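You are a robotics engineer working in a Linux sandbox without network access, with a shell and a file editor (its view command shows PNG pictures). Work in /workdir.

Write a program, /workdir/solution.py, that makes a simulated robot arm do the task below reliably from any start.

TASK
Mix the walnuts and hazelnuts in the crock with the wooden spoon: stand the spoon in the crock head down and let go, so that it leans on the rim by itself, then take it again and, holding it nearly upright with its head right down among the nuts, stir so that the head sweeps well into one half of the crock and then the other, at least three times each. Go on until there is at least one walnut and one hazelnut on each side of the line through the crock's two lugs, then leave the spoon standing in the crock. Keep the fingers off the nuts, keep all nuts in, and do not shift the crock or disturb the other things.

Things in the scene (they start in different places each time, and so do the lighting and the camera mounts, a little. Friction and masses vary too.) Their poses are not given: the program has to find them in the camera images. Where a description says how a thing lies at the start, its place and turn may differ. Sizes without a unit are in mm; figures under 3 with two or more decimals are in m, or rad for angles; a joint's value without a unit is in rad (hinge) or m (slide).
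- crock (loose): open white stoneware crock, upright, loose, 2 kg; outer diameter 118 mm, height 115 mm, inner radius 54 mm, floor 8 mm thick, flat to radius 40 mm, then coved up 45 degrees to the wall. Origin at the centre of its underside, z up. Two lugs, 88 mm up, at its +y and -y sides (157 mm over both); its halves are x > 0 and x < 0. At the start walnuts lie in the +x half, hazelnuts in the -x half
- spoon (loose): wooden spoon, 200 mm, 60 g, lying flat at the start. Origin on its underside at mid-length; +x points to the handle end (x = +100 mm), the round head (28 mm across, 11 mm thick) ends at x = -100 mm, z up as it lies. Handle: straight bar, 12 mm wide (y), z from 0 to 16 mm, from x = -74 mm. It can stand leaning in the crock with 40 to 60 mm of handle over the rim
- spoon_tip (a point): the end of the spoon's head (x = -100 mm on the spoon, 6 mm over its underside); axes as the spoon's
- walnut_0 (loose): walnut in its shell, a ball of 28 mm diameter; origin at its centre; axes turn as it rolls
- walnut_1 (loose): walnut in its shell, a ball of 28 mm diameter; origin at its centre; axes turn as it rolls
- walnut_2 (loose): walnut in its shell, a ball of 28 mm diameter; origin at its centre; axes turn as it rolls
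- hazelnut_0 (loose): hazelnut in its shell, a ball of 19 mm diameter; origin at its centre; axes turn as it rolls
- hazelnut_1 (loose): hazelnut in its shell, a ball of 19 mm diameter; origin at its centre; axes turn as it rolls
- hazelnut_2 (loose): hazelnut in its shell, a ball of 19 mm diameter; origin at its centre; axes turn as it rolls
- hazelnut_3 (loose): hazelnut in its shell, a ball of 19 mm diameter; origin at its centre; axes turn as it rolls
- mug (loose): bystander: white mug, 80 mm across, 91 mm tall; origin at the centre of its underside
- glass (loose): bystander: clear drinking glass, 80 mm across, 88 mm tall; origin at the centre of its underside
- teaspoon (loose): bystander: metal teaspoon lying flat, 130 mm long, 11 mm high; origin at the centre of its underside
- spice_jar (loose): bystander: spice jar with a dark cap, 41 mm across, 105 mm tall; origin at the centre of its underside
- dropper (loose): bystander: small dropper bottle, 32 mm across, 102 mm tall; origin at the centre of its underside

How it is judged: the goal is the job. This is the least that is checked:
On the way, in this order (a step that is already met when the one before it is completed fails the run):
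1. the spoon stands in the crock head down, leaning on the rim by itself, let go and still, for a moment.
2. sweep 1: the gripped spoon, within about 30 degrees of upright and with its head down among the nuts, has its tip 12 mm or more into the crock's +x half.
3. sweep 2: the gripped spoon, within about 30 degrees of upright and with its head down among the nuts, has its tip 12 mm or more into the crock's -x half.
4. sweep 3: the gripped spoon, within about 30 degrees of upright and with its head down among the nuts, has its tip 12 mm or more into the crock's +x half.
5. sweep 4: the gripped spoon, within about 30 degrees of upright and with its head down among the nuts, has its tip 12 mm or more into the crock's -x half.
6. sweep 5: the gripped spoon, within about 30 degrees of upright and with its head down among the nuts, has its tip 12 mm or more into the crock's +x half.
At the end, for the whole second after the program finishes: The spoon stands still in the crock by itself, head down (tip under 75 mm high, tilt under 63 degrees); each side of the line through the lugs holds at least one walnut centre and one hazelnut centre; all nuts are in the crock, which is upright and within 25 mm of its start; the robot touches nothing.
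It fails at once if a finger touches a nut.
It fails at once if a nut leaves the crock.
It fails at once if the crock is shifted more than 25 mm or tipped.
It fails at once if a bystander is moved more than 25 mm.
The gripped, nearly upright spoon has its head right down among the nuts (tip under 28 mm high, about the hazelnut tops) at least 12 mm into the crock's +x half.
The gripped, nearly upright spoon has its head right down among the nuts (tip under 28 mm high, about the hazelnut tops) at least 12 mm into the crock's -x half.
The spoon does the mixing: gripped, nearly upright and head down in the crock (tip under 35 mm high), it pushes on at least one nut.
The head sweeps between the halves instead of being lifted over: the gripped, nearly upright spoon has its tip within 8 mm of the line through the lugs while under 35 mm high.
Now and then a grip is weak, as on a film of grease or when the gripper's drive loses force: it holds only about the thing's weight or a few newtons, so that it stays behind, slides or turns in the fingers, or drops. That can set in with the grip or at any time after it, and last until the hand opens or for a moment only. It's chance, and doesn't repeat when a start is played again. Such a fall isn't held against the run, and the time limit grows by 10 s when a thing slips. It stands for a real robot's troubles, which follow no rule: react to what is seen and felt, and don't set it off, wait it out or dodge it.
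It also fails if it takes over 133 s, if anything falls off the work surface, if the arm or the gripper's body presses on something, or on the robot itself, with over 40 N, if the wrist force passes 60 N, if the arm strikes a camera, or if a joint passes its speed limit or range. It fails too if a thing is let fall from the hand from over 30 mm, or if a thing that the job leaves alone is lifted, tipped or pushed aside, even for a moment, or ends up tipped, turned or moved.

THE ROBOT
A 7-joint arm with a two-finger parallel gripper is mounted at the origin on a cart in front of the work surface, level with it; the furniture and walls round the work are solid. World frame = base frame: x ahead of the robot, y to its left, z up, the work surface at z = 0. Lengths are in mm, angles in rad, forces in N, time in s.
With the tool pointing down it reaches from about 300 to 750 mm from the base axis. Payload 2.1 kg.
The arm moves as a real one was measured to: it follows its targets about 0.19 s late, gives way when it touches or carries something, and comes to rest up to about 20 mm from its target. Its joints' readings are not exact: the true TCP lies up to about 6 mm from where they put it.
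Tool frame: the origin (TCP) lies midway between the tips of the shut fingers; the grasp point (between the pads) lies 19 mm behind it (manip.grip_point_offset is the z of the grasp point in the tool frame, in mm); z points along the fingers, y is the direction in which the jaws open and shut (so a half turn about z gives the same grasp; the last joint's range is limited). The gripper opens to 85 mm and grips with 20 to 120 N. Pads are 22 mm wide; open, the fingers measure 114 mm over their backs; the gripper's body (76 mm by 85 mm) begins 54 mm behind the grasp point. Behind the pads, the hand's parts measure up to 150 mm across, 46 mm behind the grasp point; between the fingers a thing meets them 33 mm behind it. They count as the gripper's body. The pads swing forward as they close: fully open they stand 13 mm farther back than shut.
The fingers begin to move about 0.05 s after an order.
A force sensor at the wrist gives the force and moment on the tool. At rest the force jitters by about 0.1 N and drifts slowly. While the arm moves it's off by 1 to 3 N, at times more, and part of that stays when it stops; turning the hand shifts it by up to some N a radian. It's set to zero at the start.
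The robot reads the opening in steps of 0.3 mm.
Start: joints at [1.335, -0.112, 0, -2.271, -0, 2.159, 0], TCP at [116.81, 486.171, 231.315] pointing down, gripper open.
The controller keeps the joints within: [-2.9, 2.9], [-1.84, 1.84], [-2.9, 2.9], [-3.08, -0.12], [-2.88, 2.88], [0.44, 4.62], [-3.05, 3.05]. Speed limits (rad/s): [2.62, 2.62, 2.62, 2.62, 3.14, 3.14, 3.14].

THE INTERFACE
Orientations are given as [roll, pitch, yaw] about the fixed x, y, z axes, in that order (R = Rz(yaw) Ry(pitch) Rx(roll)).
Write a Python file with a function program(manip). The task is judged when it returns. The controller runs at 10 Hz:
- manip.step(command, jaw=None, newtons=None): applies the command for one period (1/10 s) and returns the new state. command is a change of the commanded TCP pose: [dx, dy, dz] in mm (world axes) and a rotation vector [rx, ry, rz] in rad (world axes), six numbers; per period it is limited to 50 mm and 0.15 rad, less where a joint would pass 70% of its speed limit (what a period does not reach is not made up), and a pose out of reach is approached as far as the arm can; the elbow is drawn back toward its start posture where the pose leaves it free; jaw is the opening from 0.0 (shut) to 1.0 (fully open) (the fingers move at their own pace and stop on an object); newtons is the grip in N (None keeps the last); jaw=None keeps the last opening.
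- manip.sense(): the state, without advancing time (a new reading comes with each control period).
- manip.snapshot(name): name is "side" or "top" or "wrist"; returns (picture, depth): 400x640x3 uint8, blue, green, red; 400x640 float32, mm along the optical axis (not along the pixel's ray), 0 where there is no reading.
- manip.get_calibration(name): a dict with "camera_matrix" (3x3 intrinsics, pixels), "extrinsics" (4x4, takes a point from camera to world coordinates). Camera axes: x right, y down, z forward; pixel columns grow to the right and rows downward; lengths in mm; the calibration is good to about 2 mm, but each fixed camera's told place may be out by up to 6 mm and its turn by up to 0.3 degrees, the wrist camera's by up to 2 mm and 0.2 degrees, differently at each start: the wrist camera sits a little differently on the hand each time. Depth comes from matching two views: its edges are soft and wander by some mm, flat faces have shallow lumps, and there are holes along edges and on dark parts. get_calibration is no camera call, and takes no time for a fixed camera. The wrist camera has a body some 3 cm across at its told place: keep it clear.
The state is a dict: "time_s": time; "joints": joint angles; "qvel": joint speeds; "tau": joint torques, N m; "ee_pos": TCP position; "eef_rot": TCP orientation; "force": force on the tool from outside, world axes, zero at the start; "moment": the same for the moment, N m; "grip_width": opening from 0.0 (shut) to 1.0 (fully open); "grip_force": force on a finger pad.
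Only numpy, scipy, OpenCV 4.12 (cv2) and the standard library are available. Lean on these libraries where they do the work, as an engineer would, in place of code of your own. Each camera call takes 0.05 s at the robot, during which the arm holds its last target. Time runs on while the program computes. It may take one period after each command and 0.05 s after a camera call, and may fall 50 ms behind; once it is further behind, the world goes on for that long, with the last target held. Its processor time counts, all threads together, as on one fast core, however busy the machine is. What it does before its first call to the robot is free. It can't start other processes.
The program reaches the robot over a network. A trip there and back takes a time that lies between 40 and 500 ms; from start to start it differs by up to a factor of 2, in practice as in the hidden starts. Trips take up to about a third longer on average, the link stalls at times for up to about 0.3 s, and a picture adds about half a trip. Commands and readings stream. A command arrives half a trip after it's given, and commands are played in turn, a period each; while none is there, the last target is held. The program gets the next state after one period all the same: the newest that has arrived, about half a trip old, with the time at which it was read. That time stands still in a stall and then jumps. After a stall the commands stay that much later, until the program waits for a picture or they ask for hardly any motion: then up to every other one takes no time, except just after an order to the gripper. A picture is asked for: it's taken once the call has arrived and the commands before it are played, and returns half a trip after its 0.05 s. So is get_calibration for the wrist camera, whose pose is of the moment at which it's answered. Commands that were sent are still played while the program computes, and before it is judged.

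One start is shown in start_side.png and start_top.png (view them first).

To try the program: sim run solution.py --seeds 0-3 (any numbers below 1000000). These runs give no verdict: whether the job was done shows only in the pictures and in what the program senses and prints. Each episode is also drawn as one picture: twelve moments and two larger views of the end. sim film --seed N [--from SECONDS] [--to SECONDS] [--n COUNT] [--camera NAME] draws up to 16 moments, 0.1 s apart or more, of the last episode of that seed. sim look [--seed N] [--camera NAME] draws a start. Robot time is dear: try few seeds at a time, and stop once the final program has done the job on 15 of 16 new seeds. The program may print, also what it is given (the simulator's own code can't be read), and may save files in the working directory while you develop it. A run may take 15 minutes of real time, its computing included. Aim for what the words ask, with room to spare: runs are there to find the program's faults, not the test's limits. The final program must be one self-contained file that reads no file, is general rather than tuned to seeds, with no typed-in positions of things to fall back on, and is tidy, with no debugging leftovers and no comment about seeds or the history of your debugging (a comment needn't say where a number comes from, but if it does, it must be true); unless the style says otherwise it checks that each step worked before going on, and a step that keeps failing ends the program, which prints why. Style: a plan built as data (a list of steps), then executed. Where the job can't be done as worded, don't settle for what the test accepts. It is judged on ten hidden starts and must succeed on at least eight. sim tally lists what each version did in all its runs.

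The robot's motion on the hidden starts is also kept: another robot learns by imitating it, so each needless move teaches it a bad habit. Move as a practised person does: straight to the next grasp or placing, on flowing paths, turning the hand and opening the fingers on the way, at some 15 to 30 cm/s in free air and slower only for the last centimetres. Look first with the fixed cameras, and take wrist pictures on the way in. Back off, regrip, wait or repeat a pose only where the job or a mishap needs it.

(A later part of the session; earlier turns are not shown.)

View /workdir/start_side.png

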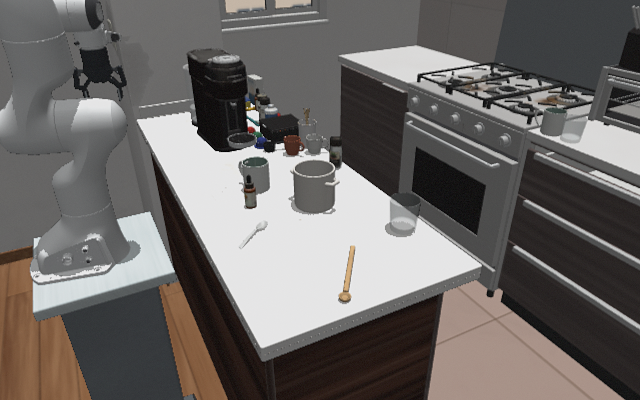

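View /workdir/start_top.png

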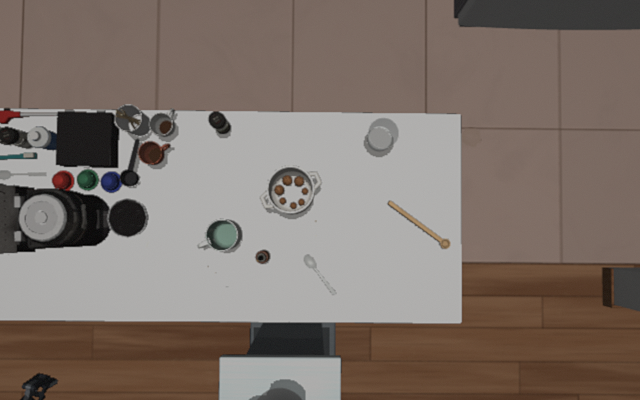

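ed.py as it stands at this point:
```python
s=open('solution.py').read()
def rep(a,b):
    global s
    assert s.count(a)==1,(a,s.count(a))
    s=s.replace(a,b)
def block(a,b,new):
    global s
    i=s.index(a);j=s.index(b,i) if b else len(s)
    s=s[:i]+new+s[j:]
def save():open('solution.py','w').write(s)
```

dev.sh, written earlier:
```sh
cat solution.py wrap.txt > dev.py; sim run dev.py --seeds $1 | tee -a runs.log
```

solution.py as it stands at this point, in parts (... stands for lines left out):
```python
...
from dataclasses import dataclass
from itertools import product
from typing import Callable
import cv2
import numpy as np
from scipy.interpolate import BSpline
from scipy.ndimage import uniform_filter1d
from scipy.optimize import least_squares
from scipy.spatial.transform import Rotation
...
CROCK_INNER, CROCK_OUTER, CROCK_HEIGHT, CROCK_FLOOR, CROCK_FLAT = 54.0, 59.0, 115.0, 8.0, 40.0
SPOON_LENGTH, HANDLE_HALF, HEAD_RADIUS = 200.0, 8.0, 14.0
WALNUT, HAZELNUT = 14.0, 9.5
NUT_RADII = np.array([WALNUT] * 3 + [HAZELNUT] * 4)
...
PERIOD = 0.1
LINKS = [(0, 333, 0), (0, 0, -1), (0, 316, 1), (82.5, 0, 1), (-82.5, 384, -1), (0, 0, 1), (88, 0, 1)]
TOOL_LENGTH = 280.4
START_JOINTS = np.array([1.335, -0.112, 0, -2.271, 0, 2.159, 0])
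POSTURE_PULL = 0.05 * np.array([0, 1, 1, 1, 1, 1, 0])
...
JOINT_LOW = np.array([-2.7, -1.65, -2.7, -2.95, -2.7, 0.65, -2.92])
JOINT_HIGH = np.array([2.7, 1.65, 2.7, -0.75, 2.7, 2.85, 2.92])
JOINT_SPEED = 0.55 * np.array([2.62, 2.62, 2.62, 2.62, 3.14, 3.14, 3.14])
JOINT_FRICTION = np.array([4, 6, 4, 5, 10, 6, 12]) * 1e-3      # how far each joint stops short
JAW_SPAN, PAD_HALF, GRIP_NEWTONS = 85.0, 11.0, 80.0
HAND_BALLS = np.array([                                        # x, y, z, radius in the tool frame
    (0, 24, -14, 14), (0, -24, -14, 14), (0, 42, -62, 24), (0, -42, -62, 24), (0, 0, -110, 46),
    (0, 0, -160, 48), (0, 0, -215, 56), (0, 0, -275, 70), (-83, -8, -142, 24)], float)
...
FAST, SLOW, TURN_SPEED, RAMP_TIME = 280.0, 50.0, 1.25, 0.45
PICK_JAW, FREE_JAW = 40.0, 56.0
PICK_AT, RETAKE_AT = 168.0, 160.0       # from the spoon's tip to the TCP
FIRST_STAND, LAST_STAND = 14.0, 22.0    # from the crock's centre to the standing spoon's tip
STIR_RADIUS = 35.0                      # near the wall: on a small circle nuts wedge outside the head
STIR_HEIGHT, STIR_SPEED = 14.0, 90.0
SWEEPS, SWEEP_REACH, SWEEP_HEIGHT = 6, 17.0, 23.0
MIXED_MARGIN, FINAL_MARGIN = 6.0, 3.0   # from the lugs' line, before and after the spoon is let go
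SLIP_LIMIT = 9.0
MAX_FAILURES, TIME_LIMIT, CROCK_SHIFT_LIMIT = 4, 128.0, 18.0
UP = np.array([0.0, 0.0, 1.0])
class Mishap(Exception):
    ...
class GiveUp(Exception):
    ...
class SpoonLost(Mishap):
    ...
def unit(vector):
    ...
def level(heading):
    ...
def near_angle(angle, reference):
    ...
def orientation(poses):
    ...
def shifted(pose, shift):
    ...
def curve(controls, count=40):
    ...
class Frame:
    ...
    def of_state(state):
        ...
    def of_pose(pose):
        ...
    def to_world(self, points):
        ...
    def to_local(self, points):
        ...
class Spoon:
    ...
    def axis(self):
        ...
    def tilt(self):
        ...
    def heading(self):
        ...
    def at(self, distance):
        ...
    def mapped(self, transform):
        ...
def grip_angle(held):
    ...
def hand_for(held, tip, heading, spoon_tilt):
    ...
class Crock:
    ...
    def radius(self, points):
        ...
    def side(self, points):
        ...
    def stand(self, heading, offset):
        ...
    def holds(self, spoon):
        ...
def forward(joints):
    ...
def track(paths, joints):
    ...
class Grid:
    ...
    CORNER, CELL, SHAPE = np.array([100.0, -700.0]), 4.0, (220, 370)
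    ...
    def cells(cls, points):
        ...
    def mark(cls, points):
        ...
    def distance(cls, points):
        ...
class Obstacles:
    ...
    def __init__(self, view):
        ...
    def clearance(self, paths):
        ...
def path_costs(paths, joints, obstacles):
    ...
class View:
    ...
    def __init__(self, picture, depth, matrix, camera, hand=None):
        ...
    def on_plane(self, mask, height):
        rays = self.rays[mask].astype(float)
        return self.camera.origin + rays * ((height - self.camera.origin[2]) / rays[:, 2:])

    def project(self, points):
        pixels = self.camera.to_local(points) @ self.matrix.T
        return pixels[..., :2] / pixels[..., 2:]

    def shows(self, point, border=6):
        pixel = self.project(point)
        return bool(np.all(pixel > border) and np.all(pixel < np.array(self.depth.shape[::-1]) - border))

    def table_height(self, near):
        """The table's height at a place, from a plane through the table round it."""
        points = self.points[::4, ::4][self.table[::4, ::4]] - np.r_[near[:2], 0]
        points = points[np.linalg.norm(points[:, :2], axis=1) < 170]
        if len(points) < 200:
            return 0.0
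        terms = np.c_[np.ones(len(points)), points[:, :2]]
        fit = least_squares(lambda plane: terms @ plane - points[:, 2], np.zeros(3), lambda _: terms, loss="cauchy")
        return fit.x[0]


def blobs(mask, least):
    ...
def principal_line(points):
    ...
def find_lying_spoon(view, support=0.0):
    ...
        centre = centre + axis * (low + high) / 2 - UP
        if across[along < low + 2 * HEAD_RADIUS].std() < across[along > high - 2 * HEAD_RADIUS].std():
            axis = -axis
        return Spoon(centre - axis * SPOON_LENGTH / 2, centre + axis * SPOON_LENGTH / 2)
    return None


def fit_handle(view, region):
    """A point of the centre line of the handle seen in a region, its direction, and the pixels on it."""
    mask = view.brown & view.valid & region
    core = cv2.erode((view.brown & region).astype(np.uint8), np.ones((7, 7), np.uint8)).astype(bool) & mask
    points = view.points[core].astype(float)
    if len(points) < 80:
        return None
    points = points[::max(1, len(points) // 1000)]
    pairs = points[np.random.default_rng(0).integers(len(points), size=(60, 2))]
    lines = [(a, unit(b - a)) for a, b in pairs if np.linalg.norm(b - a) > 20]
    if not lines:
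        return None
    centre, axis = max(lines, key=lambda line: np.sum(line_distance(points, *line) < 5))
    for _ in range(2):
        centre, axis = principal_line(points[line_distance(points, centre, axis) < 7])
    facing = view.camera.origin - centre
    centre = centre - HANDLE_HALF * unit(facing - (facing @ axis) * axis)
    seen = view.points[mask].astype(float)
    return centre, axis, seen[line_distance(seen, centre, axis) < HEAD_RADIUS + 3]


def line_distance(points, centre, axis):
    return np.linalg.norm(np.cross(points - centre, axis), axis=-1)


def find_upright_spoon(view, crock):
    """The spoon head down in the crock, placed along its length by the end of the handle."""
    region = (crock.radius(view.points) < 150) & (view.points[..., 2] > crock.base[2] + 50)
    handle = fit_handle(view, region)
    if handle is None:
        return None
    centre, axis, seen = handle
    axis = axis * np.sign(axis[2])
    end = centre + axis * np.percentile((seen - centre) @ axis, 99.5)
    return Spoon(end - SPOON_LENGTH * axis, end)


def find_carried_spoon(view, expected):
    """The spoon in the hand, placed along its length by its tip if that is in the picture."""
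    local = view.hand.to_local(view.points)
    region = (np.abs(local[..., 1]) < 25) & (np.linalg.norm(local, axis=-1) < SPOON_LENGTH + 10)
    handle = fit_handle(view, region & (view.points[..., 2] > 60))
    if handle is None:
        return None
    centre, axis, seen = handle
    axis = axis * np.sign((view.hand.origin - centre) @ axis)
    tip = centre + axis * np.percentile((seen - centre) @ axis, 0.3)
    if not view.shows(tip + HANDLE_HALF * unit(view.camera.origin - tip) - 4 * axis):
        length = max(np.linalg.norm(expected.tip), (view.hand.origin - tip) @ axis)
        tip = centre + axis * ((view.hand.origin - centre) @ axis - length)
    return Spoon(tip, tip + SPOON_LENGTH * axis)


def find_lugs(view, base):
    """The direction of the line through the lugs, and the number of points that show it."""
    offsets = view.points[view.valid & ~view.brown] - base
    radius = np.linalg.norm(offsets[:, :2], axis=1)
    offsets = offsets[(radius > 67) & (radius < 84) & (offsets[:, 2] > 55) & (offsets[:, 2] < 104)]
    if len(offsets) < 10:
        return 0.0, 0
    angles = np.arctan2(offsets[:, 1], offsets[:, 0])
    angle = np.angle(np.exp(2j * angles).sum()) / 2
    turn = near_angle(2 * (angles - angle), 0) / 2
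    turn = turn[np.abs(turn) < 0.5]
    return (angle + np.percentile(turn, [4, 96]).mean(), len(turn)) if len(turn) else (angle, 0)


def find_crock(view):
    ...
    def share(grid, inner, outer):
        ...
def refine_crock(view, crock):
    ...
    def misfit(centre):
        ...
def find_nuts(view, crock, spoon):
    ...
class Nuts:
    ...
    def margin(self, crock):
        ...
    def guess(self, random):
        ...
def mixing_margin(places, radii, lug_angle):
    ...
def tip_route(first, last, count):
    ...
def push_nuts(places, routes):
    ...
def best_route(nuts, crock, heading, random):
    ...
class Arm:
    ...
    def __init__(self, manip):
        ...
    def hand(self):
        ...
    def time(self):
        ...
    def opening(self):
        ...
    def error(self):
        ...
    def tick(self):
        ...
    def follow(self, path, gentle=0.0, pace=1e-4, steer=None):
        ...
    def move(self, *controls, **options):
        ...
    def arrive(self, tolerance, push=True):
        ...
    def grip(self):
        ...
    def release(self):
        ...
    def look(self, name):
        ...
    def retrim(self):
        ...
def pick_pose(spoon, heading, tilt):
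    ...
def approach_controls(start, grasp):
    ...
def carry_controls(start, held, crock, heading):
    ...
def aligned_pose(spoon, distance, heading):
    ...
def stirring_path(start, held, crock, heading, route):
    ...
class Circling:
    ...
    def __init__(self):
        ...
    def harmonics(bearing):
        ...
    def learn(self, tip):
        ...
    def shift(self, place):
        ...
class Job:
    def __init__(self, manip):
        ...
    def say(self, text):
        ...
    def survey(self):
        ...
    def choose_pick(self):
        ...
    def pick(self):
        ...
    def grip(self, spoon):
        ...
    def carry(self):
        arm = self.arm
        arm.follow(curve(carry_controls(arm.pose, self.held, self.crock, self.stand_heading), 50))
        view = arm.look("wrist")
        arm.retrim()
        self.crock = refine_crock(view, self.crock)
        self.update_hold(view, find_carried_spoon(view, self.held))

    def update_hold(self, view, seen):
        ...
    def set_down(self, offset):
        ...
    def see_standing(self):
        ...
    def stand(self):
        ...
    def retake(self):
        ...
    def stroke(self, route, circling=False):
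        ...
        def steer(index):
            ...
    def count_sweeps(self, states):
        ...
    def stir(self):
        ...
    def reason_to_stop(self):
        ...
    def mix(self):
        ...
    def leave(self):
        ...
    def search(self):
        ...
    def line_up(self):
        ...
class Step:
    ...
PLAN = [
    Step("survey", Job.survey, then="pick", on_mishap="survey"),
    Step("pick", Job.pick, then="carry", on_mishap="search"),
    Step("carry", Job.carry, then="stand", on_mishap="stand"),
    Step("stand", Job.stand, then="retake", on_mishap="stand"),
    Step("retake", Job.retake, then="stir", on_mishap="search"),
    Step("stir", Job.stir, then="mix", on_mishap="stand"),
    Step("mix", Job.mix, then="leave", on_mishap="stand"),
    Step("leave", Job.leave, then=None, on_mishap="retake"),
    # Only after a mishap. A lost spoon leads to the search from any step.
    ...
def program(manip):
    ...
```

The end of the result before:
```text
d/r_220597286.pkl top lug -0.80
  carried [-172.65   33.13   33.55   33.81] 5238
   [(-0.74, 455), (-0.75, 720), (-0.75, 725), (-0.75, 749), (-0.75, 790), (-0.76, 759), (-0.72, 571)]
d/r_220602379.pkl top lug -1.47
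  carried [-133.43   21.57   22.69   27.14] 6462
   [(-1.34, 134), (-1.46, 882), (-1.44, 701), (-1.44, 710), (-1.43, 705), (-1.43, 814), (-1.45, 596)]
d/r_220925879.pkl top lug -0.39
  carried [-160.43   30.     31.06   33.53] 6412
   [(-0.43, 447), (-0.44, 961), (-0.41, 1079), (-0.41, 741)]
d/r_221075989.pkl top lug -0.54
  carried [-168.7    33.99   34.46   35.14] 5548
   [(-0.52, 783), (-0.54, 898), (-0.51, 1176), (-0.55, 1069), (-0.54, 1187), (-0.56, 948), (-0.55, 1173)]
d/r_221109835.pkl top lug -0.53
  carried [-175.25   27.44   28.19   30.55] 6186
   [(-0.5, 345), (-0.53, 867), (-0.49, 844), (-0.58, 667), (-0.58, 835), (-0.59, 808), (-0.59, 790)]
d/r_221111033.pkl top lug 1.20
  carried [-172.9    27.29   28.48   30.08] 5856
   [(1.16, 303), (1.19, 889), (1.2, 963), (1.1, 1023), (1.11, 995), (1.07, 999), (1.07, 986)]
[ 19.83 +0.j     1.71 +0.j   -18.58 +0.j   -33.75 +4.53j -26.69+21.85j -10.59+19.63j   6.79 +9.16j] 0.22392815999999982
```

```bash
cd /workdir; cat > edit4.py <<'E'
from ed import *
block('def fit_handle','def find_lugs','''def line_distance(points, centre, axis):
    return np.linalg.norm(np.cross(points - centre, axis), axis=-1)


def fit_spoon(view, region, endward):
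    """The spoon from its handle in a region of a wrist picture; endward tells which way the handle's end lies."""
    mask = view.brown & region
    core = cv2.erode(mask.astype(np.uint8), np.ones((7, 7), np.uint8)).astype(bool) & view.valid
    points = view.points[core].astype(float)
    if len(points) < 80:
        return None
    points = points[::max(1, len(points) // 1000)]
    pairs = points[np.random.default_rng(0).integers(len(points), size=(60, 2))]
    lines = [(a, unit(b - a)) for a, b in pairs if np.linalg.norm(b - a) > 20]
    if not lines:
        return None
    centre, axis = max(lines, key=lambda line: np.sum(line_distance(points, *line) < 5))
    for _ in range(2):
        centre, axis = principal_line(points[line_distance(points, centre, axis) < 7])
    axis = axis * np.sign(endward(centre) @ axis)
    facing = view.camera.origin - centre
    centre = centre - HANDLE_HALF * unit(facing - (facing @ axis) * axis)
    seen = view.points[mask & view.valid].astype(float)
    seen = seen[line_distance(seen, centre, axis) < HEAD_RADIUS + 3]
    end = centre + axis * np.percentile((seen - centre) @ axis, 99.7)
    return Spoon(end - SPOON_LENGTH * axis, end)


def find_upright_spoon(view, crock):
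    region = (crock.radius(view.points) < 150) & (view.points[..., 2] > crock.base[2] + 50)
    return fit_spoon(view, region, lambda _: UP)


def find_carried_spoon(view):
    local = view.hand.to_local(view.points)
    region = (np.abs(local[..., 1]) < 25) & (np.linalg.norm(local, axis=-1) < SPOON_LENGTH) & (view.points[..., 2] > 60)
    return fit_spoon(view, region, lambda middle: view.hand.origin - middle)


''')
rep('find_carried_spoon(view, self.held)','find_carried_spoon(view)')
block('    def shows(','    def table_height','')
save()
E
python3 edit4.py; bash dev.sh 3-5 | cut -c1-190
```

```text
seed 3: ran (36.48 s, 0.91 s of it while the program computed)
  peaks (forces smoothed over 0.04 s; joint_speed as a share of its limit): {'wrist_N': 3.75, 'joint_speed': 0.53}
  printed:
    [  0.4 s] survey
    [  0.4 s] pick
    [  0.4 s] DBG grasp [ 435.11 -281.8    10.5     0.07    0.75] stand 1.64
    [  9.3 s] DBG grip 9.5 79 N err [-4.2  -4.78  0.48 -0.01  0.01 -0.01]
    [  9.3 s] carry
    [ 12.9 s] DBG held [-116.58    0.    114.61] seen [-117.81   -2.94  115.38] [ 596.68 -104.8     1.93] gf 79
    [ 12.9 s] stand
    [ 14.5 s] DBG let go [-3.4  14.87 15.69] 0.50 F [-0.48  0.44 -0.21]
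    [ 16.9 s] DBG stands [-3.62 23.73 12.05] 0.58 1.66 Crock(base=array([593.6 , -99.52,   2.37]), lug_angle=np.float64(-0.5383619574611587), lug_evidence=868)
    [ 16.9 s] retake
    [ 19.0 s] DBG grip 10.8 78 N err [ 3.74  0.15  0.61 -0.   -0.01 -0.  ]
    [ 19.0 s] stir
    [ 27.6 s] DBG held [  0.35   0.   159.35] seen [  2.96   0.49 159.83] [ 592.57 -101.73    1.6 ] gf 78
    [ 27.6 s] 6 sweeps so far, nuts mixed by 0 mm
    [ 27.6 s] mix
    [ 30.8 s] DBG held [  2.96   0.49 159.83] seen [  3.94  -0.09 159.76] [ 593.31 -101.72    2.22] gf 78
    [ 30.8 s] 7 sweeps so far, nuts mixed by 13 mm
    [ 30.8 s] leave
    [ 32.4 s] DBG let go [-4.8  17.29  9.92] 0.53 F [-1.01 -0.82 -0.41]
    [ 34.4 s] DBG stands [ 0.98 24.34 12.53] 0.58 1.62 Crock(base=array([ 590.64, -100.83,   -0.76]), lug_angle=np.float64(-0.5554813329248429), lug_evidence=1177)
    [ 34.4 s] the spoon stands in the crock, nuts mixed by 25 mm
    [ 34.4 s] done
    REC d/r_221479966.pkl
seed 4: ran (42.08 s, 0.98 s of it while the program computed)
  peaks (forces smoothed over 0.04 s; joint_speed as a share of its limit): {'wrist_N': 3.91, 'joint_speed': 0.47}
  printed:
    [  0.4 s] survey
    [  0.4 s] pick
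    [  0.4 s] DBG grasp [ 558.2  -295.44    9.21    2.1     0.6 ] stand 2.10
    [  9.3 s] DBG grip 8.7 78 N err [-0.    0.86 -1.09  0.   -0.   -0.  ]
    [  9.3 s] carry
    [ 12.6 s] DBG held [-138.17    0.     96.9 ] seen [-118.73    0.55  120.91] [637.35  60.79   2.82] gf 79
    [ 12.6 s] the spoon's tip has moved 31 mm in the hand
    [ 12.6 s] stand
    [ 14.6 s] DBG let go [-9.73  7.43 14.2 ] 0.48 F [ 1.16  2.94 -0.21]
    [ 16.8 s] DBG stands [-16.46  17.49  10.9 ] 0.57 2.16 Crock(base=array([631.45,  64.48,   3.31]), lug_angle=np.float64(1.1983318224835502), lug_evidence=879)
    [ 16.8 s] retake
    [ 18.7 s] DBG grip 10.8 78 N err [-0.04  0.47  1.03  0.01  0.   -0.  ]
    [ 18.7 s] stir
    [ 27.4 s] DBG held [ -2.41   0.   159.34] seen [  0.26   1.14 161.43] [629.97  64.46   1.37] gf 78
    [ 27.4 s] 5 sweeps so far, nuts mixed by 0 mm
    [ 31.1 s] DBG held [  0.26   1.14 161.43] seen [ -0.39   1.39 161.37] [630.32  64.23   1.56] gf 78
    [ 31.1 s] 7 sweeps so far, nuts mixed by 0 mm
    [ 31.1 s] mix
    [ 33.7 s] DBG held [ -0.39   1.39 161.37] seen [ -0.76  -0.2  161.36] [631.2   64.64   2.6 ] gf 78
    [ 33.7 s] 8 sweeps so far, nuts mixed by 5 mm
    [ 36.5 s] DBG held [ -0.76  -0.2  161.36] seen [  0.01   0.56 161.32] [631.24  64.77   2.28] gf 78
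    [ 36.5 s] 9 sweeps so far, nuts mixed by 14 mm
    [ 36.5 s] leave
    [ 38.1 s] DBG let go [-13.77  16.71  10.72] 0.53 F [1.42 1.39 0.13]
    [ 40.1 s] DBG stands [-18.64  37.81  10.75] 0.69 2.05 Crock(base=array([629.92,  63.6 ,  -1.8 ]), lug_angle=np.float64(1.195094922176068), lug_evidence=975)
    [ 40.1 s] the spoon stands in the crock, nuts mixed by 15 mm
    [ 40.1 s] done
    REC d/r_221495117.pkl
seed 5: ran (47.39 s, 1.38 s of it while the program computed)
  peaks (forces smoothed over 0.04 s; joint_speed as a share of its limit): {'wrist_N': 4.72, 'joint_speed': 0.51}
  printed:
    [  0.3 s] survey
    [  0.3 s] pick
    [  0.3 s] DBG grasp [ 353.43 -306.84    9.21    0.2     0.6 ] stand 1.77
    [  8.3 s] DBG grip 9.2 79 N err [-0.8  -0.17  0.29 -0.01  0.01  0.  ]
    [  8.3 s] carry
    [ 11.9 s] DBG held [-136.73    0.     96.19] seen [-138.89   -1.41   98.7 ] [661.47  62.96   4.74] gf 78
    [ 11.9 s] stand
    [ 13.2 s] DBG let go [-9.88 17.89 14.85] 0.52 F [ 1.08 -0.75 -1.35]
    [ 15.5 s] DBG stands [-2.19 43.5  11.13] 0.69 1.70 Crock(base=array([654.58,  68.77,   4.11]), lug_angle=np.float64(-0.5193680673407761), lug_evidence=811)
    [ 15.5 s] retake
    [ 17.5 s] DBG grip 10.8 78 N err [ 0.19  0.49 -0.53 -0.   -0.01 -0.01]
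    [ 17.5 s] stir
    [ 26.0 s] DBG held [  0.78   0.   160.68] seen [  2.2    0.54 160.71] [653.99  68.14   2.69] gf 78
    [ 26.0 s] 7 sweeps so far, nuts mixed by 0 mm
    [ 26.0 s] mix
    [ 28.9 s] DBG held [  2.2    0.54 160.71] seen [  2.76   0.58 160.6 ] [653.86  68.22   2.77] gf 78
    [ 28.9 s] 7 sweeps so far, nuts mixed by 0 mm
    [ 31.7 s] DBG held [  2.76   0.58 160.6 ] seen [  3.04   0.37 160.55] [654.56  68.22   3.25] gf 78
    [ 31.7 s] 7 sweeps so far, nuts mixed by 0 mm
    [ 34.5 s] DBG held [  3.04   0.37 160.55] seen [  2.69   0.58 160.68] [654.42  68.86   3.37] gf 78
    [ 34.5 s] 7 sweeps so far, nuts mixed by 15 mm
    [ 34.5 s] leave
    [ 35.9 s] DBG let go [-8.09 16.91  9.74] 0.53 F [ 1.55 -2.71 -1.11]
    [ 37.7 s] DBG stands [-5.36 28.15 11.5 ] 0.60 1.78 Crock(base=array([652.89,  67.26,   2.3 ]), lug_angle=np.float64(-0.5204129874400052), lug_evidence=1088)
    [ 37.7 s] 'leave' failed: the nuts are no longer seen to be mixed
    [ 37.7 s] retake
    [ 39.6 s] DBG grip 10.8 78 N err [ 1.46  1.21  2.18  0.   -0.02 -0.01]
    [ 39.6 s] stir
    [ 39.6 s] mix
    [ 42.2 s] DBG held [ -2.04   0.   158.63] seen [ -2.22  -1.   158.72] [654.57  68.34   3.38] gf 78
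    [ 42.2 s] 7 sweeps so far, nuts mixed by 23 mm
    [ 42.2 s] leave
    [ 43.8 s] DBG let go [-8.94 18.09 10.06] 0.54 F [ 1.11 -2.96 -0.25]
    [ 45.5 s] DBG stands [-7.98 28.54 11.43] 0.61 1.81 Crock(base=array([653.24,  65.67,   2.16]), lug_angle=np.float64(-0.5189135652006889), lug_evidence=1090)
    [ 45.5 s] the spoon stands in the crock, nuts mixed by 27 mm
    [ 45.5 s] done
    REC d/r_221499906.pkl
seed 3 drawn, picture: /workdir/pics/film_19_3.png
seed 4 drawn, picture: /workdir/pics/film_19_4.png
seed 5 drawn, picture: /workdir/pics/film_19_5.png
3 run
```

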